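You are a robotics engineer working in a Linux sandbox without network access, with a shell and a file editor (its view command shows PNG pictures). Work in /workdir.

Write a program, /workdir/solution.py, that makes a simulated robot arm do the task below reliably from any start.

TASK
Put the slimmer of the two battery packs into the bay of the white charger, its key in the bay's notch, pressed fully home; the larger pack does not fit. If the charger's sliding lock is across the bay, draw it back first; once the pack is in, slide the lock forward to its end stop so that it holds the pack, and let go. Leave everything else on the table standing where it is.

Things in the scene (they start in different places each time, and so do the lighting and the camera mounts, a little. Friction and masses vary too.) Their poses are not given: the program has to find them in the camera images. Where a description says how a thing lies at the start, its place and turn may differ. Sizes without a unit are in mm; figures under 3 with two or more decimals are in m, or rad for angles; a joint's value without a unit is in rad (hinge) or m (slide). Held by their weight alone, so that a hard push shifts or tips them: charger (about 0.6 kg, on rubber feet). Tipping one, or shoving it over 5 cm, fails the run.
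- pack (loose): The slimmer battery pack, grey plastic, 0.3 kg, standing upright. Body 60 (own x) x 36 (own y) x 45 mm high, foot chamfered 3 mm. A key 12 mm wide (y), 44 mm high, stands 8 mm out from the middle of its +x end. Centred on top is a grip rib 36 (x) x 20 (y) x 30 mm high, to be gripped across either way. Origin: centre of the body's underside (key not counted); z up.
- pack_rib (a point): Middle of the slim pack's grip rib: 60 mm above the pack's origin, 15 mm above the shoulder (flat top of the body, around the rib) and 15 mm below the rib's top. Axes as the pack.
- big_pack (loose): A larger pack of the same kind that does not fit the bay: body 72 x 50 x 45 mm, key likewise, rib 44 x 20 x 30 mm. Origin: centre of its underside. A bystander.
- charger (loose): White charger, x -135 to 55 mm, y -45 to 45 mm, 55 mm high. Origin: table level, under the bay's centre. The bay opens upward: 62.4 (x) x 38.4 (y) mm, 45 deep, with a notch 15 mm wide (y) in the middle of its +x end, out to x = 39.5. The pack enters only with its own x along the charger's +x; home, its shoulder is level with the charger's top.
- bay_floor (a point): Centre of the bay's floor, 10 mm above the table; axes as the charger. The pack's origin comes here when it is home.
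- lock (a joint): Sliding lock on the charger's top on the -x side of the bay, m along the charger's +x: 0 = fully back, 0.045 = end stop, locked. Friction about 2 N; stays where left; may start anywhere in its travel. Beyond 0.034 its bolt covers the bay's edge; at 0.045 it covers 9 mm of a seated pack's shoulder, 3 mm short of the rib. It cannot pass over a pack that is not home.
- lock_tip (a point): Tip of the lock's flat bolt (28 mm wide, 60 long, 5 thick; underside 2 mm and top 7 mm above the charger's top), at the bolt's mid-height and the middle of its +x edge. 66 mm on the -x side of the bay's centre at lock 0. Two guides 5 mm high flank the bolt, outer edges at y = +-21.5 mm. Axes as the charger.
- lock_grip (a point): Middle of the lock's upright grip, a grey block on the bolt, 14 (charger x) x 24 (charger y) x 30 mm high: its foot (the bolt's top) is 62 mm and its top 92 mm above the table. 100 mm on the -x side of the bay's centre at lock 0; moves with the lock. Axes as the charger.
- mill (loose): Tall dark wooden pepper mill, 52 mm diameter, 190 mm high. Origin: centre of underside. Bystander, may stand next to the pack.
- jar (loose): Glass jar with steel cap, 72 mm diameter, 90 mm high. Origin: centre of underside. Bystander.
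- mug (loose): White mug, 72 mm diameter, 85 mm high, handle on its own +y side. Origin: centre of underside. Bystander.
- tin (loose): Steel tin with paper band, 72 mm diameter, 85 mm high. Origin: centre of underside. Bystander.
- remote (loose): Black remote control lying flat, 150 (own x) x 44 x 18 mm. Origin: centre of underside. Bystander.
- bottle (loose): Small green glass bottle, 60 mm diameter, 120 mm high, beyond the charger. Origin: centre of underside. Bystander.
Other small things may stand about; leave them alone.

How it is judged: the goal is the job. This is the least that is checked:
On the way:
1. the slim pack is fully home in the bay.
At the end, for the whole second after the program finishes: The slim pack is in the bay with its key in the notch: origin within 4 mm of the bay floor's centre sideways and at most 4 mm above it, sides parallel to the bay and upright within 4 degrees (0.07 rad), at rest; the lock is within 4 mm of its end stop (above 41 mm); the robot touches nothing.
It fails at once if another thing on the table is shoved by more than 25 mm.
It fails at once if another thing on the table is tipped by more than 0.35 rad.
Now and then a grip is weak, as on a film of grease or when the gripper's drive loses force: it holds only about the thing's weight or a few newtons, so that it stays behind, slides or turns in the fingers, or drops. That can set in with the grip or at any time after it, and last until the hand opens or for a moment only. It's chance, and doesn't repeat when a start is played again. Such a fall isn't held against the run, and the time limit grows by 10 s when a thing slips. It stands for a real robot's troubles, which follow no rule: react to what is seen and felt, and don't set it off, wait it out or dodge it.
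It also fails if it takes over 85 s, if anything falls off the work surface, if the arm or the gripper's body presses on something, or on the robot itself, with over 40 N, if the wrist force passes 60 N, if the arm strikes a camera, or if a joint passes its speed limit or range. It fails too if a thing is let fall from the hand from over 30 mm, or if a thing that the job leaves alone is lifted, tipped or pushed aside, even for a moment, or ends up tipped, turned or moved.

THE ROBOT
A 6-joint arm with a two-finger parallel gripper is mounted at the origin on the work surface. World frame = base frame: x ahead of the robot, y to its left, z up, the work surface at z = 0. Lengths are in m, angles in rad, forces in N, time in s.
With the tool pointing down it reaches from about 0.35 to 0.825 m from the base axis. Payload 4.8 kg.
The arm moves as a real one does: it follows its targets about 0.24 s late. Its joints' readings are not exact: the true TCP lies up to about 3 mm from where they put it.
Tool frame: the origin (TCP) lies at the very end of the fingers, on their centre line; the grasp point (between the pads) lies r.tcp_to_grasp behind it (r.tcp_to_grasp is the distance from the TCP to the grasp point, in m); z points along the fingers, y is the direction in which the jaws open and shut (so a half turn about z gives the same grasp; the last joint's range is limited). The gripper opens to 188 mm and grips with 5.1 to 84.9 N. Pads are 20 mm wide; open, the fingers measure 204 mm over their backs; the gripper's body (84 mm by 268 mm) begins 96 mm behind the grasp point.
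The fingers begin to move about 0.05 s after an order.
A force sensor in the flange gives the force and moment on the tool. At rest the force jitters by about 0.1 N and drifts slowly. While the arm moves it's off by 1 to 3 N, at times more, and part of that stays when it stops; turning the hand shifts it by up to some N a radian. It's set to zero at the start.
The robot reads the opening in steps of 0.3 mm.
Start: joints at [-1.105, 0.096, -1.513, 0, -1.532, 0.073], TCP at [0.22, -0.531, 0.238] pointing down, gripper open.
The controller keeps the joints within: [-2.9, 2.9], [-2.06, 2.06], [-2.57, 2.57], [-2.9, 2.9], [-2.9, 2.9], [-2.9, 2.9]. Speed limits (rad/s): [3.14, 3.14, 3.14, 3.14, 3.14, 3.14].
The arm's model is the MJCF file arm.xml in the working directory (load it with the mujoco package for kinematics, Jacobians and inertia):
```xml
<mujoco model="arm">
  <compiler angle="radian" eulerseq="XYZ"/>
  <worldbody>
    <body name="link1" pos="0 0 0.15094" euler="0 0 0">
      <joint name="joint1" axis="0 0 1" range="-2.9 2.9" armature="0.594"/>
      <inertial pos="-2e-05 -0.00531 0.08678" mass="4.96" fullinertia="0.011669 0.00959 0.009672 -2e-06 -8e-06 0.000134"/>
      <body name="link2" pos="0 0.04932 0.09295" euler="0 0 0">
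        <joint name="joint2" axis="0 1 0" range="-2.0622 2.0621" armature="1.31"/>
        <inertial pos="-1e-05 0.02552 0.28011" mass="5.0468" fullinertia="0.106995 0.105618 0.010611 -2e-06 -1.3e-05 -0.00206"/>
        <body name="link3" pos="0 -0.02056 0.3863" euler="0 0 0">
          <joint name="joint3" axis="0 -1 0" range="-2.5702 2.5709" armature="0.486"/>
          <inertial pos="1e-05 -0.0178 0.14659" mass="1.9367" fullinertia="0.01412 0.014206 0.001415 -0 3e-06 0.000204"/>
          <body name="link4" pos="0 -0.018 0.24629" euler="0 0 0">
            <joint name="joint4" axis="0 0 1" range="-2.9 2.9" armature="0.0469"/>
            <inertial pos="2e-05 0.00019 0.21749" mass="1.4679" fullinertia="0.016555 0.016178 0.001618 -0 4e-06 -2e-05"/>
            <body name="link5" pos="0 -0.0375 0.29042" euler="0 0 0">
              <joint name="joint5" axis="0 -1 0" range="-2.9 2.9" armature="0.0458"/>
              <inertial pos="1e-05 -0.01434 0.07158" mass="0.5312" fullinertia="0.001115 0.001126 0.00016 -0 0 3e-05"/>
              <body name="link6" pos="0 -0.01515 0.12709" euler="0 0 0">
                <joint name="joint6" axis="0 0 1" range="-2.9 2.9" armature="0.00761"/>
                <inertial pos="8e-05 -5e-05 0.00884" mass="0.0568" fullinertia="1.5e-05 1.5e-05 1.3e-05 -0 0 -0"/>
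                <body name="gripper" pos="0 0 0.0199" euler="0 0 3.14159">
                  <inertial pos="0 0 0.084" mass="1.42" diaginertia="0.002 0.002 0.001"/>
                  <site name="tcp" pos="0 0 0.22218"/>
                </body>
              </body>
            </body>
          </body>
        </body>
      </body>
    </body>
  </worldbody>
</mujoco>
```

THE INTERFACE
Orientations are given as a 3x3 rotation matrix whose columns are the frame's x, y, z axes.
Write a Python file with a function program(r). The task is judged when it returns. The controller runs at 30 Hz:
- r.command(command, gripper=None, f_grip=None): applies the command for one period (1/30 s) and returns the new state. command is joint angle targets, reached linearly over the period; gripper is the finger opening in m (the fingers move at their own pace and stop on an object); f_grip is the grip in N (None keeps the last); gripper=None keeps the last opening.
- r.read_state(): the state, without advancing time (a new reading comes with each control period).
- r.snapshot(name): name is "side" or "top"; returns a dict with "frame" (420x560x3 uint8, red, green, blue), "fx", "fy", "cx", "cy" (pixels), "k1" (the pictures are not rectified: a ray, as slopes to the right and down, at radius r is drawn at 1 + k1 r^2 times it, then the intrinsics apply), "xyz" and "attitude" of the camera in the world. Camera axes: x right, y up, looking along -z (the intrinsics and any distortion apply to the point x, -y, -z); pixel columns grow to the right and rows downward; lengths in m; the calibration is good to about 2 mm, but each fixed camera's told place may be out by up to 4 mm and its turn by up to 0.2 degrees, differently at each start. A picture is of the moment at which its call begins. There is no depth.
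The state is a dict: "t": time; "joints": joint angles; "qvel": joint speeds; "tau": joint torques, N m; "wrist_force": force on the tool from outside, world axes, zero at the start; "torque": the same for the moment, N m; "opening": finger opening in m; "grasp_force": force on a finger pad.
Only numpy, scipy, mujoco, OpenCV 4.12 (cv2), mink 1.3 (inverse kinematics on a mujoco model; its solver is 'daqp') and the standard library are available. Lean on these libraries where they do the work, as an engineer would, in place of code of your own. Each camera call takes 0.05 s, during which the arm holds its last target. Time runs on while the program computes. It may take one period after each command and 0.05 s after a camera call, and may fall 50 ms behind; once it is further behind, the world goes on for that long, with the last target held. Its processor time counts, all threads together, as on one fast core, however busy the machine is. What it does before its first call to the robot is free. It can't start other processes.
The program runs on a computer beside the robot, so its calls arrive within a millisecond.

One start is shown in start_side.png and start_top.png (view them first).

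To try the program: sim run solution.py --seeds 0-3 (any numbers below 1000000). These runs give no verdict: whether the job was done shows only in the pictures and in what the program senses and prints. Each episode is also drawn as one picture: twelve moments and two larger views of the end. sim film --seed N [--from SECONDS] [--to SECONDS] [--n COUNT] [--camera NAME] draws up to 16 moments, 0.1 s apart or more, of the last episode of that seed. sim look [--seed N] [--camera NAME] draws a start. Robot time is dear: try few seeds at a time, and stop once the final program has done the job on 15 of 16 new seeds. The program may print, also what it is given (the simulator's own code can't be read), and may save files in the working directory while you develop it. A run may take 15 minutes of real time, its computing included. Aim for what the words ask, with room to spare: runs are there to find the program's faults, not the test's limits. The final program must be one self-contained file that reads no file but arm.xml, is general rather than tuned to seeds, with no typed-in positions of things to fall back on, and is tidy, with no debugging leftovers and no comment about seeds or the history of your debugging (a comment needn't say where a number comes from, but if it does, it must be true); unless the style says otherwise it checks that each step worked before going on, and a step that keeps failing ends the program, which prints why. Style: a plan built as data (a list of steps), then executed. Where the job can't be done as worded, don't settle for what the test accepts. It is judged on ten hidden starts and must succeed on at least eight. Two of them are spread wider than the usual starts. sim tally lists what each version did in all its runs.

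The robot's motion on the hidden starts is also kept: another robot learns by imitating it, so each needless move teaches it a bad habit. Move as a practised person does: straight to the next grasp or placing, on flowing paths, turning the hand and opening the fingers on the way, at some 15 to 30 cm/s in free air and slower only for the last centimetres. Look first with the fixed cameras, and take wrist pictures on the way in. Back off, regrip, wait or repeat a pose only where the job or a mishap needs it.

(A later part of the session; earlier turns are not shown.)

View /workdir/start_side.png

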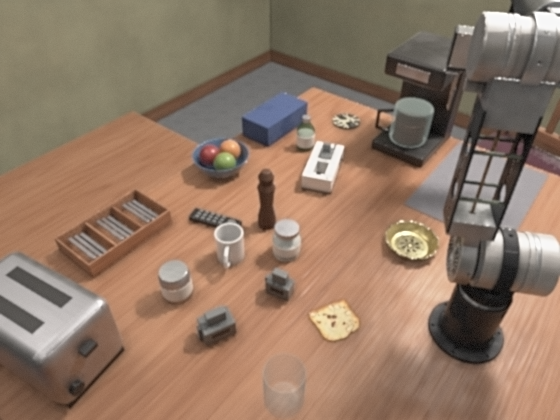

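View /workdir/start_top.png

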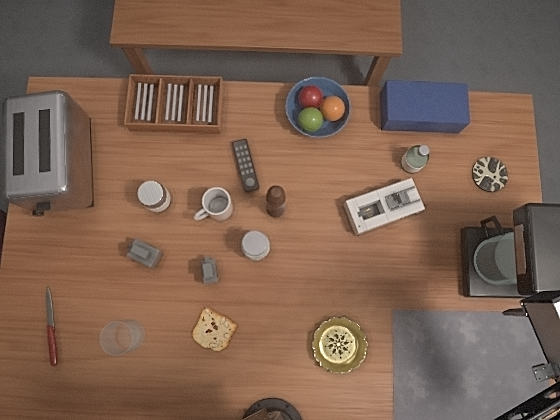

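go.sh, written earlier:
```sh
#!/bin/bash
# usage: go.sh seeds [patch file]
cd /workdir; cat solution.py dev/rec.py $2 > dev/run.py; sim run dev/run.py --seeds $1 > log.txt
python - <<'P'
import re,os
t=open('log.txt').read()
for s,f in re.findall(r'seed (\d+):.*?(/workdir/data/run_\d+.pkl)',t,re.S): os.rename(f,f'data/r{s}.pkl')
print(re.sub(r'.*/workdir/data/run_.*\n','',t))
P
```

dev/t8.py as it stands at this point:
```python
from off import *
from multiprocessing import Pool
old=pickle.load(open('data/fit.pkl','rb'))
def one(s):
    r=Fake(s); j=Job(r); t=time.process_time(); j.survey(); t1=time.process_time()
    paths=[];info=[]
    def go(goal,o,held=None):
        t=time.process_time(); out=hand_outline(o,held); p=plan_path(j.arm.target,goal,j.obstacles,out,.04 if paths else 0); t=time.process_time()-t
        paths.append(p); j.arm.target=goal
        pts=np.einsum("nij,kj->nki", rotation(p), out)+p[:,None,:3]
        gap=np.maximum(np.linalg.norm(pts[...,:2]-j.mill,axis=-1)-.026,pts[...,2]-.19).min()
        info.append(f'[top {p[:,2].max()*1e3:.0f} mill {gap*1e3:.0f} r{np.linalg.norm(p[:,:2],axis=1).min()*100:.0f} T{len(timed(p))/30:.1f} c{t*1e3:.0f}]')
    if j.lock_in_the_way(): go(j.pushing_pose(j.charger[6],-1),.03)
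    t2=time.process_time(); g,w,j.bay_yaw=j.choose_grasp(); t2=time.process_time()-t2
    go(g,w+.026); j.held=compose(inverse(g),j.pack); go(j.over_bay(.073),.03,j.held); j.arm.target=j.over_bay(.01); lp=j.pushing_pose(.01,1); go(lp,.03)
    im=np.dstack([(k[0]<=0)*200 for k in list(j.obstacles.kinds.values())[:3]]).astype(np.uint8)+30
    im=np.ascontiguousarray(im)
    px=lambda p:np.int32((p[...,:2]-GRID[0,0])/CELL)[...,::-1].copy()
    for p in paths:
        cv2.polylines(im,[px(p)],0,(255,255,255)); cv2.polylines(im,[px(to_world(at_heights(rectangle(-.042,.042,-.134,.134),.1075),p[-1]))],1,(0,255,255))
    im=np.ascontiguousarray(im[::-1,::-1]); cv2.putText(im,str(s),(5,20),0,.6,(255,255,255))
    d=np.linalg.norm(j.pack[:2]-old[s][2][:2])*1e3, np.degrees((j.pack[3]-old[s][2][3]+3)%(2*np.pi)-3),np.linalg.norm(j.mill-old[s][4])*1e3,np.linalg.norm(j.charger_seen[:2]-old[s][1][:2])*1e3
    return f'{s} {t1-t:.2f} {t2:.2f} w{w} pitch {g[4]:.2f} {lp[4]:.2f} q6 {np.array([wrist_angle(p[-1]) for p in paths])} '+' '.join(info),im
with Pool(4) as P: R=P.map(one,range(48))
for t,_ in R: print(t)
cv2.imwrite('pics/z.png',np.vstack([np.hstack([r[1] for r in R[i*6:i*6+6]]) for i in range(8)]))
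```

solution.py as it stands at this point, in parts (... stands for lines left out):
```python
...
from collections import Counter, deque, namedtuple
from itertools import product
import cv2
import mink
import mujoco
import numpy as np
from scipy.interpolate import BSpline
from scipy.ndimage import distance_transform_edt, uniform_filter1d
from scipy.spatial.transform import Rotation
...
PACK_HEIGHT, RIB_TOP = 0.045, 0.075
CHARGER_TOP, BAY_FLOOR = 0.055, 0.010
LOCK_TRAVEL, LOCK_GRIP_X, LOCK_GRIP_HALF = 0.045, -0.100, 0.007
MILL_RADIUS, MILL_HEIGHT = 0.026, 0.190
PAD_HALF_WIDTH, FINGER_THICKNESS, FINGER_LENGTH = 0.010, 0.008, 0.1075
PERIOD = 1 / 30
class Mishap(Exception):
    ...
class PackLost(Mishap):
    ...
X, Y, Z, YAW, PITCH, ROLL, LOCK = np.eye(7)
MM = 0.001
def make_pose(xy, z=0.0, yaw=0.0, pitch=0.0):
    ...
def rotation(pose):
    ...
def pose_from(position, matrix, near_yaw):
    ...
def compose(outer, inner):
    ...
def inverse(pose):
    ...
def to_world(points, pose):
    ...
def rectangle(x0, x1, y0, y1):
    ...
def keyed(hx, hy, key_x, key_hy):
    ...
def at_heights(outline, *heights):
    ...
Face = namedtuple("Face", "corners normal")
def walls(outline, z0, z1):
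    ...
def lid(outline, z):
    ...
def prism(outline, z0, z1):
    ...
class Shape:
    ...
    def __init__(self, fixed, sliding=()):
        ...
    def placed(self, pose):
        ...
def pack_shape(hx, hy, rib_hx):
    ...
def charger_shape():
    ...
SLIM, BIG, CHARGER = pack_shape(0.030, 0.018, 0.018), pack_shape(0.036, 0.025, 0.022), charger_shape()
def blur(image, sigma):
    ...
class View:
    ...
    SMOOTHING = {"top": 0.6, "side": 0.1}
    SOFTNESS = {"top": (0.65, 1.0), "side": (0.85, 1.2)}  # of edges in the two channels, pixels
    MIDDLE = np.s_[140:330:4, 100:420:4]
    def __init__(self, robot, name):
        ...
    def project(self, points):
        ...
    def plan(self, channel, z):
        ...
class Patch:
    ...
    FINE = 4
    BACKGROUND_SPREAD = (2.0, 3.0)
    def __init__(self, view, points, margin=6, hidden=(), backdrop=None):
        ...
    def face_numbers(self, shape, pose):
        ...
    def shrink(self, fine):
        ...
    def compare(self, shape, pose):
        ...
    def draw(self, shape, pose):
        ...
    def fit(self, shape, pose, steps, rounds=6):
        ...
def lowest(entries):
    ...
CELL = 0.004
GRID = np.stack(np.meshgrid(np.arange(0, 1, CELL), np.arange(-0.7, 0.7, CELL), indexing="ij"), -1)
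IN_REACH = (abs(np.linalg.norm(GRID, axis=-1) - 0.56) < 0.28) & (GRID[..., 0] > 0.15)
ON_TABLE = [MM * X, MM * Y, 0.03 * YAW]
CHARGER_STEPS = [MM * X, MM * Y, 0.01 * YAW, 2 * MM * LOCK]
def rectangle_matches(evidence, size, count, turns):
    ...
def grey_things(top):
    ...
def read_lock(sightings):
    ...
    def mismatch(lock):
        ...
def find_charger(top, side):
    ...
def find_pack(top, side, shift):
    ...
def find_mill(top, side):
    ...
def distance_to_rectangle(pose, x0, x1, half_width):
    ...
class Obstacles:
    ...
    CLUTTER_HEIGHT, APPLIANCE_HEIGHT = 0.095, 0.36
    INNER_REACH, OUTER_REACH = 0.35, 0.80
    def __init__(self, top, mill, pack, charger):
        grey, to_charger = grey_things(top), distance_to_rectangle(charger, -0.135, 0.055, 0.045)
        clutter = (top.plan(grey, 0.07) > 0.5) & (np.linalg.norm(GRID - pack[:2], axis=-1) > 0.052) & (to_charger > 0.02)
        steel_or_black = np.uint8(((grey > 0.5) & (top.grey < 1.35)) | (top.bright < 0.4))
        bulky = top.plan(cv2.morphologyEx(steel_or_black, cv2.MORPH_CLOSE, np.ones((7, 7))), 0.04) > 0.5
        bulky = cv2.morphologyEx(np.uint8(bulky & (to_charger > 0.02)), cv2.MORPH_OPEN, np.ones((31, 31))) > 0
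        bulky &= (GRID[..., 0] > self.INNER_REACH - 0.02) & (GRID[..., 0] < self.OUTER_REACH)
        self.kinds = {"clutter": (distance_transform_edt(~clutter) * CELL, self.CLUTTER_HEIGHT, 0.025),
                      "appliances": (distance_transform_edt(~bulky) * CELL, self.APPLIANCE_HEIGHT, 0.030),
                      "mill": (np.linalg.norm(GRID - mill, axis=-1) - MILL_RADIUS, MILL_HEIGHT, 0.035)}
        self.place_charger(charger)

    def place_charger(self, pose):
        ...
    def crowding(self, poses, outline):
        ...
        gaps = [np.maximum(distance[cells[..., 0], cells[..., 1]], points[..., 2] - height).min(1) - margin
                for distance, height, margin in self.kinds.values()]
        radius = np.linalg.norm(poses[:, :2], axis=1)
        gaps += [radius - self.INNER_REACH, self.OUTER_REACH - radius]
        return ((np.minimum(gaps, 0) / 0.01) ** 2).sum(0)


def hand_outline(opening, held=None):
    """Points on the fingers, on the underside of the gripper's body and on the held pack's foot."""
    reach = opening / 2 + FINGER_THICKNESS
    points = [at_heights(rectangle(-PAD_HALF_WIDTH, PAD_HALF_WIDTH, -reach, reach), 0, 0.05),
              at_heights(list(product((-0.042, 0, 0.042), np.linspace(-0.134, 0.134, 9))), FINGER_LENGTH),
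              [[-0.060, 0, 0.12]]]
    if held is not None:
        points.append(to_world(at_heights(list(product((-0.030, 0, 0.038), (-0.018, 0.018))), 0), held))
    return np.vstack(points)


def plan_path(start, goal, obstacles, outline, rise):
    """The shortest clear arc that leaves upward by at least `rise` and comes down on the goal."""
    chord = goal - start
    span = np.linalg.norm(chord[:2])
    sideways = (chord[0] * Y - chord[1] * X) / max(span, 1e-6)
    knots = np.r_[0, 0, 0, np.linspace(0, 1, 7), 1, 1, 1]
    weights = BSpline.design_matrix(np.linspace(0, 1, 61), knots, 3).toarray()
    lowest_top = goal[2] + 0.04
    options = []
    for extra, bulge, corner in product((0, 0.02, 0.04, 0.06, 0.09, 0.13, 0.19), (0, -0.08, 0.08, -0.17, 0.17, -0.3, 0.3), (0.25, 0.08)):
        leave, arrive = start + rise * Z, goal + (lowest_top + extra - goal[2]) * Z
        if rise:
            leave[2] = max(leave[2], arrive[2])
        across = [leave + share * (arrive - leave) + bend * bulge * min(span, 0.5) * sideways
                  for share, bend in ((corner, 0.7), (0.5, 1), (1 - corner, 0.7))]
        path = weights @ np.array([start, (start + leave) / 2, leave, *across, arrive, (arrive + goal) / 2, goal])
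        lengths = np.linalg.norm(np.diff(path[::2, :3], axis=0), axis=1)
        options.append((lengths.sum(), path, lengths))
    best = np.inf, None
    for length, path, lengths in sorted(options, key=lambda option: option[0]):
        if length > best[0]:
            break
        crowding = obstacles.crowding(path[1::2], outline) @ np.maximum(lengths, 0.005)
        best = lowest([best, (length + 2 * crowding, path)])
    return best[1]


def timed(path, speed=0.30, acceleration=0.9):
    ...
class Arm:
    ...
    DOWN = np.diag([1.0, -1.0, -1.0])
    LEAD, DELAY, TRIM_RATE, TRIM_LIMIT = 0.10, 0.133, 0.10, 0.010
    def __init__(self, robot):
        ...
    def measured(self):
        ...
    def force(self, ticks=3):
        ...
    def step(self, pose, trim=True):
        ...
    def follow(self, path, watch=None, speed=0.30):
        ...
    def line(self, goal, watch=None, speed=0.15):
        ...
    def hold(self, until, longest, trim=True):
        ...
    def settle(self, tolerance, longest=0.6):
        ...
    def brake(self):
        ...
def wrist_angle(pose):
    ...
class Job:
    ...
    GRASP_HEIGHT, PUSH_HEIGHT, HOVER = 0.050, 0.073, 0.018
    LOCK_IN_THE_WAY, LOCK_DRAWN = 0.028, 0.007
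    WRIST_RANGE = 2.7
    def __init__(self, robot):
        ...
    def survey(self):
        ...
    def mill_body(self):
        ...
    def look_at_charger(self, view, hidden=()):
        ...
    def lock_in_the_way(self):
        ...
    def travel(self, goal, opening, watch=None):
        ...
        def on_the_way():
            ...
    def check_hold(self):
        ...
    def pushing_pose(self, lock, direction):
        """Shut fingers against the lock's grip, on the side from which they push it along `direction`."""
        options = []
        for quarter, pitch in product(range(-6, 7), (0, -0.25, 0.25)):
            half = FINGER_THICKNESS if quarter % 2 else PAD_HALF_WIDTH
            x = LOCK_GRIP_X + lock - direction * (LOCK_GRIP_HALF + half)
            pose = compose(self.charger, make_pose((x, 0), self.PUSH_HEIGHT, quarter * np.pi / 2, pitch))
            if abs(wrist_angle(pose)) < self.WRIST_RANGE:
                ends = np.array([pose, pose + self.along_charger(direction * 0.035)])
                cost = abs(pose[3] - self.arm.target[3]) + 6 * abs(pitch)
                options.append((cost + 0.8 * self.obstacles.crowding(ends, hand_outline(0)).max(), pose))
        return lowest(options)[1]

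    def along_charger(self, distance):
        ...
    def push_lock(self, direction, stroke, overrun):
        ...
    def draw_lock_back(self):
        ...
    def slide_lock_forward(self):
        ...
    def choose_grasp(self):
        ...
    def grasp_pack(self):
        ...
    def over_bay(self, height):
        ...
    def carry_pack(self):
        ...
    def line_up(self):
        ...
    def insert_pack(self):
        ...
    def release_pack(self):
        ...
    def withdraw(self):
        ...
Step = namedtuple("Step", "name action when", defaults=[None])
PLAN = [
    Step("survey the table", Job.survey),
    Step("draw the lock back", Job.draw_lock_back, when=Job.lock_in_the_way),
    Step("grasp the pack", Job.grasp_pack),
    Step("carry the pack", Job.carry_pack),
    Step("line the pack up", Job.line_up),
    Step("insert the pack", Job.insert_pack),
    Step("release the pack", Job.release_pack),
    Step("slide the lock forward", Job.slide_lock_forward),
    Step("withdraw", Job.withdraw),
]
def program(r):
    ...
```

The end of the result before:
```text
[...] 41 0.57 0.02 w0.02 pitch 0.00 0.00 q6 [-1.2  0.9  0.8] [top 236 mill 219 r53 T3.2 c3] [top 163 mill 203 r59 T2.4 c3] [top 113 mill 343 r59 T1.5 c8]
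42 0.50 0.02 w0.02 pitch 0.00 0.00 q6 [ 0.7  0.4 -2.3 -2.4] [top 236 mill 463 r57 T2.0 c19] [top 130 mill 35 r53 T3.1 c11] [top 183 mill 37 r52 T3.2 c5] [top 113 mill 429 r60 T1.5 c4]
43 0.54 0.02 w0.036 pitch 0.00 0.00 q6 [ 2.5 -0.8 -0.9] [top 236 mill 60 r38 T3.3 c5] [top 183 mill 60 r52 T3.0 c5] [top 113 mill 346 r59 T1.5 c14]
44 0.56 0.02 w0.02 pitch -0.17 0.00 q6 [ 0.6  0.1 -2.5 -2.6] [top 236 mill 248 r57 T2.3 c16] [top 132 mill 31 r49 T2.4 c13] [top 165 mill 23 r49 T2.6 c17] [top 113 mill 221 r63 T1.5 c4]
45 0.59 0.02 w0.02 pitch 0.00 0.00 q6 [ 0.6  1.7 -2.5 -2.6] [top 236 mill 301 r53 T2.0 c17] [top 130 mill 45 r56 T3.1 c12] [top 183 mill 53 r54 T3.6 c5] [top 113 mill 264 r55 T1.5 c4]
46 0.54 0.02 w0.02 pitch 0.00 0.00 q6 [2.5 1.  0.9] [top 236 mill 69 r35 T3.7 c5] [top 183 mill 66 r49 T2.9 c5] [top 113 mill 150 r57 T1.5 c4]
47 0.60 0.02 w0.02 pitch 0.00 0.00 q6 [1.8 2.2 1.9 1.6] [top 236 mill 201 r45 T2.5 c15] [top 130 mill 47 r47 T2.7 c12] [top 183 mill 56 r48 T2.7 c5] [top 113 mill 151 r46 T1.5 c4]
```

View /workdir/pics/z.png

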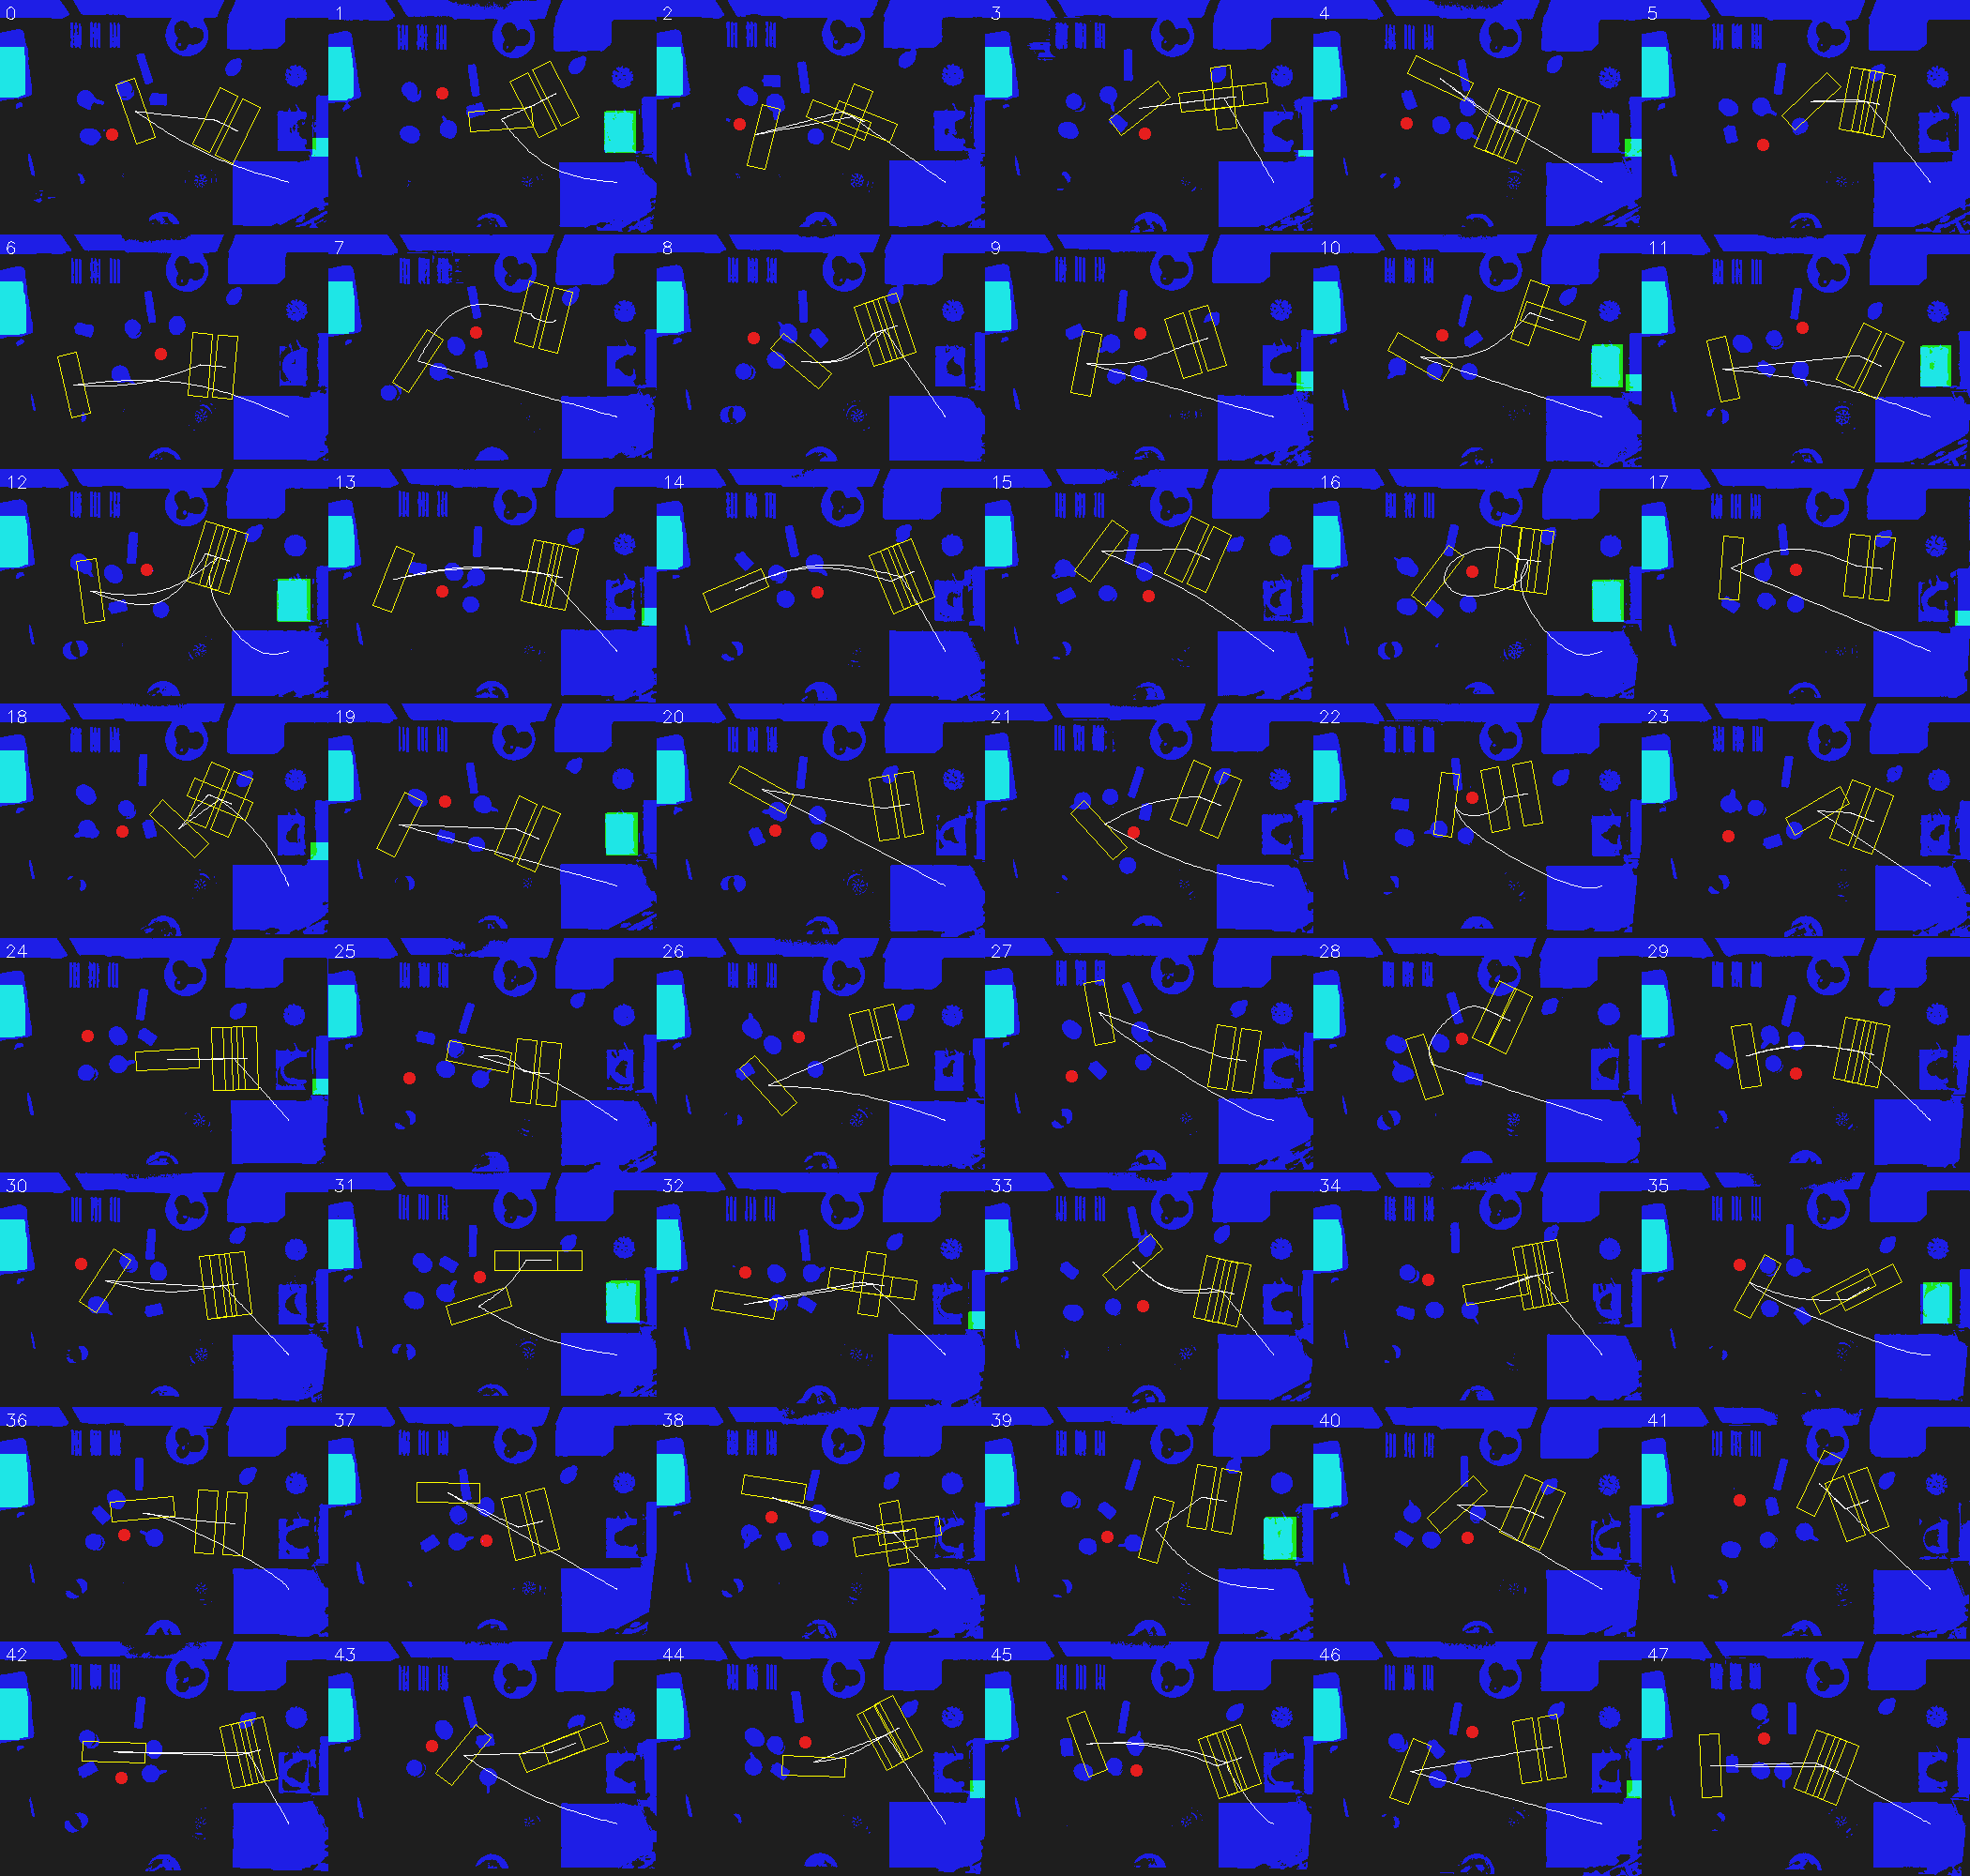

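```bash
cd /workdir; python - <<'E'
s=open('solution.py').read()
s=s.replace("np.uint8(((grey > 0.5) & (top.grey < 1.35)) | (top.bright < 0.4))","np.uint8((abs(top.grey - 0.8) < 0.55) & ((grey > 0.5) | (top.bright < 0.9)) | (top.bright < 0.3))")
s=s.replace("np.ones((7, 7))), 0.04)","np.ones((9, 9))), 0.04)")
s=s.replace('''def hand_outline(opening, held=None):
    """Points on the fingers, on the underside of the gripper's body and on the held pack's foot."""''','''GRIPPER_UNDERSIDE = np.vstack([at_heights(list(product((-0.042, 0, 0.042), np.linspace(-0.134, 0.134, 9))), FINGER_LENGTH),
                               [[-0.060, 0, 0.12]]])


def hand_outline(opening, held=None):
    """Points under the gripper's body, on the fingers and on the held pack's foot."""''')
s=s.replace('''    points = [at_heights(rectangle(-PAD_HALF_WIDTH, PAD_HALF_WIDTH, -reach, reach), 0, 0.05),
              at_heights(list(product((-0.042, 0, 0.042), np.linspace(-0.134, 0.134, 9))), FINGER_LENGTH),
              [[-0.060, 0, 0.12]]]''','''    points = [GRIPPER_UNDERSIDE, at_heights(rectangle(-PAD_HALF_WIDTH, PAD_HALF_WIDTH, -reach, reach), 0, 0.05)]''')
s=s.replace("crowding(ends, hand_outline(0))","crowding(ends, GRIPPER_UNDERSIDE)")
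s=s.replace('''        crowding = obstacles.crowding(path[1::2], outline) @ np.maximum(lengths, 0.005)''','''        under_way = np.cumsum(lengths) > (0 if rise else 0.07)
        crowding = obstacles.crowding(path[1::2], outline) @ (np.maximum(lengths, 0.005) * under_way)''')
open('solution.py','w').write(s)
E
OMP_NUM_THREADS=1 python dev/t8.py >/dev/null; python -c "
import cv2;i=cv2.imread('pics/z.png');cv2.imwrite('pics/z.png',cv2.resize(i,None,fx=.7,fy=.7,interpolation=3))"; dev/go.sh 0-2
```

View /workdir/pics/z.png

```text
seed 0: ran (16.41 s, 0.62 s of it while the program computed)
  peaks (forces smoothed over 0.04 s; joint_speed as a share of its limit): {'wrist_N': 17.25, 'joint_speed': 0.6}
  printed:
      0.0 s: survey the table
      0.7 s: grasp the pack
      4.4 s: carry the pack
      7.3 s: line the pack up
    lined up [-0.11  2.5 ] 91.11191
      7.3 s: insert the pack
    inserted [-2.17 -0.44  0.16] [-4.04  4.78 19.56]
     10.7 s: release the pack
     10.8 s: slide the lock forward
    locked 0.005345111519926615 True
     14.2 s: withdraw
    end 15.0
seed 1: ran (15.23 s, 0.58 s of it while the program computed)
  peaks (forces smoothed over 0.04 s; joint_speed as a share of its limit): {'wrist_N': 16.27, 'joint_speed': 0.39}
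  printed:
      0.0 s: survey the table
      0.7 s: grasp the pack
      3.9 s: carry the pack
      6.0 s: line the pack up
    lined up [5.04 1.67] 82.32428
      6.1 s: insert the pack
    inserted [ 1.   -1.17 -0.06] [-5.22  4.02 19.04]
      9.5 s: release the pack
      9.7 s: slide the lock forward
    locked -0.003401793018565899 True
     13.0 s: withdraw
    end 13.8
seed 2: ran (14.42 s, 0.6 s of it while the program computed)
  peaks (forces smoothed over 0.04 s; joint_speed as a share of its limit): {'wrist_N': 14.95, 'joint_speed': 0.52}
  printed:
      0.0 s: survey the table
      0.7 s: draw the lock back
    drawn 0.025944890616948223 False
      5.2 s: grasp the pack
      8.8 s: carry the pack
     11.6 s: line the pack up
    lined up [3.14 0.03] 351.02164
     11.7 s: insert the pack
    inserted [17.68 -0.6  41.23] [-6.2  -0.25 17.52]
    failed: the pack did not go home
    end 13.0
seed 0 drawn, picture: /workdir/pics/film_52_0.png
seed 1 drawn, picture: /workdir/pics/film_52_1.png
seed 2 drawn, picture: /workdir/pics/film_52_2.png
3 run
```

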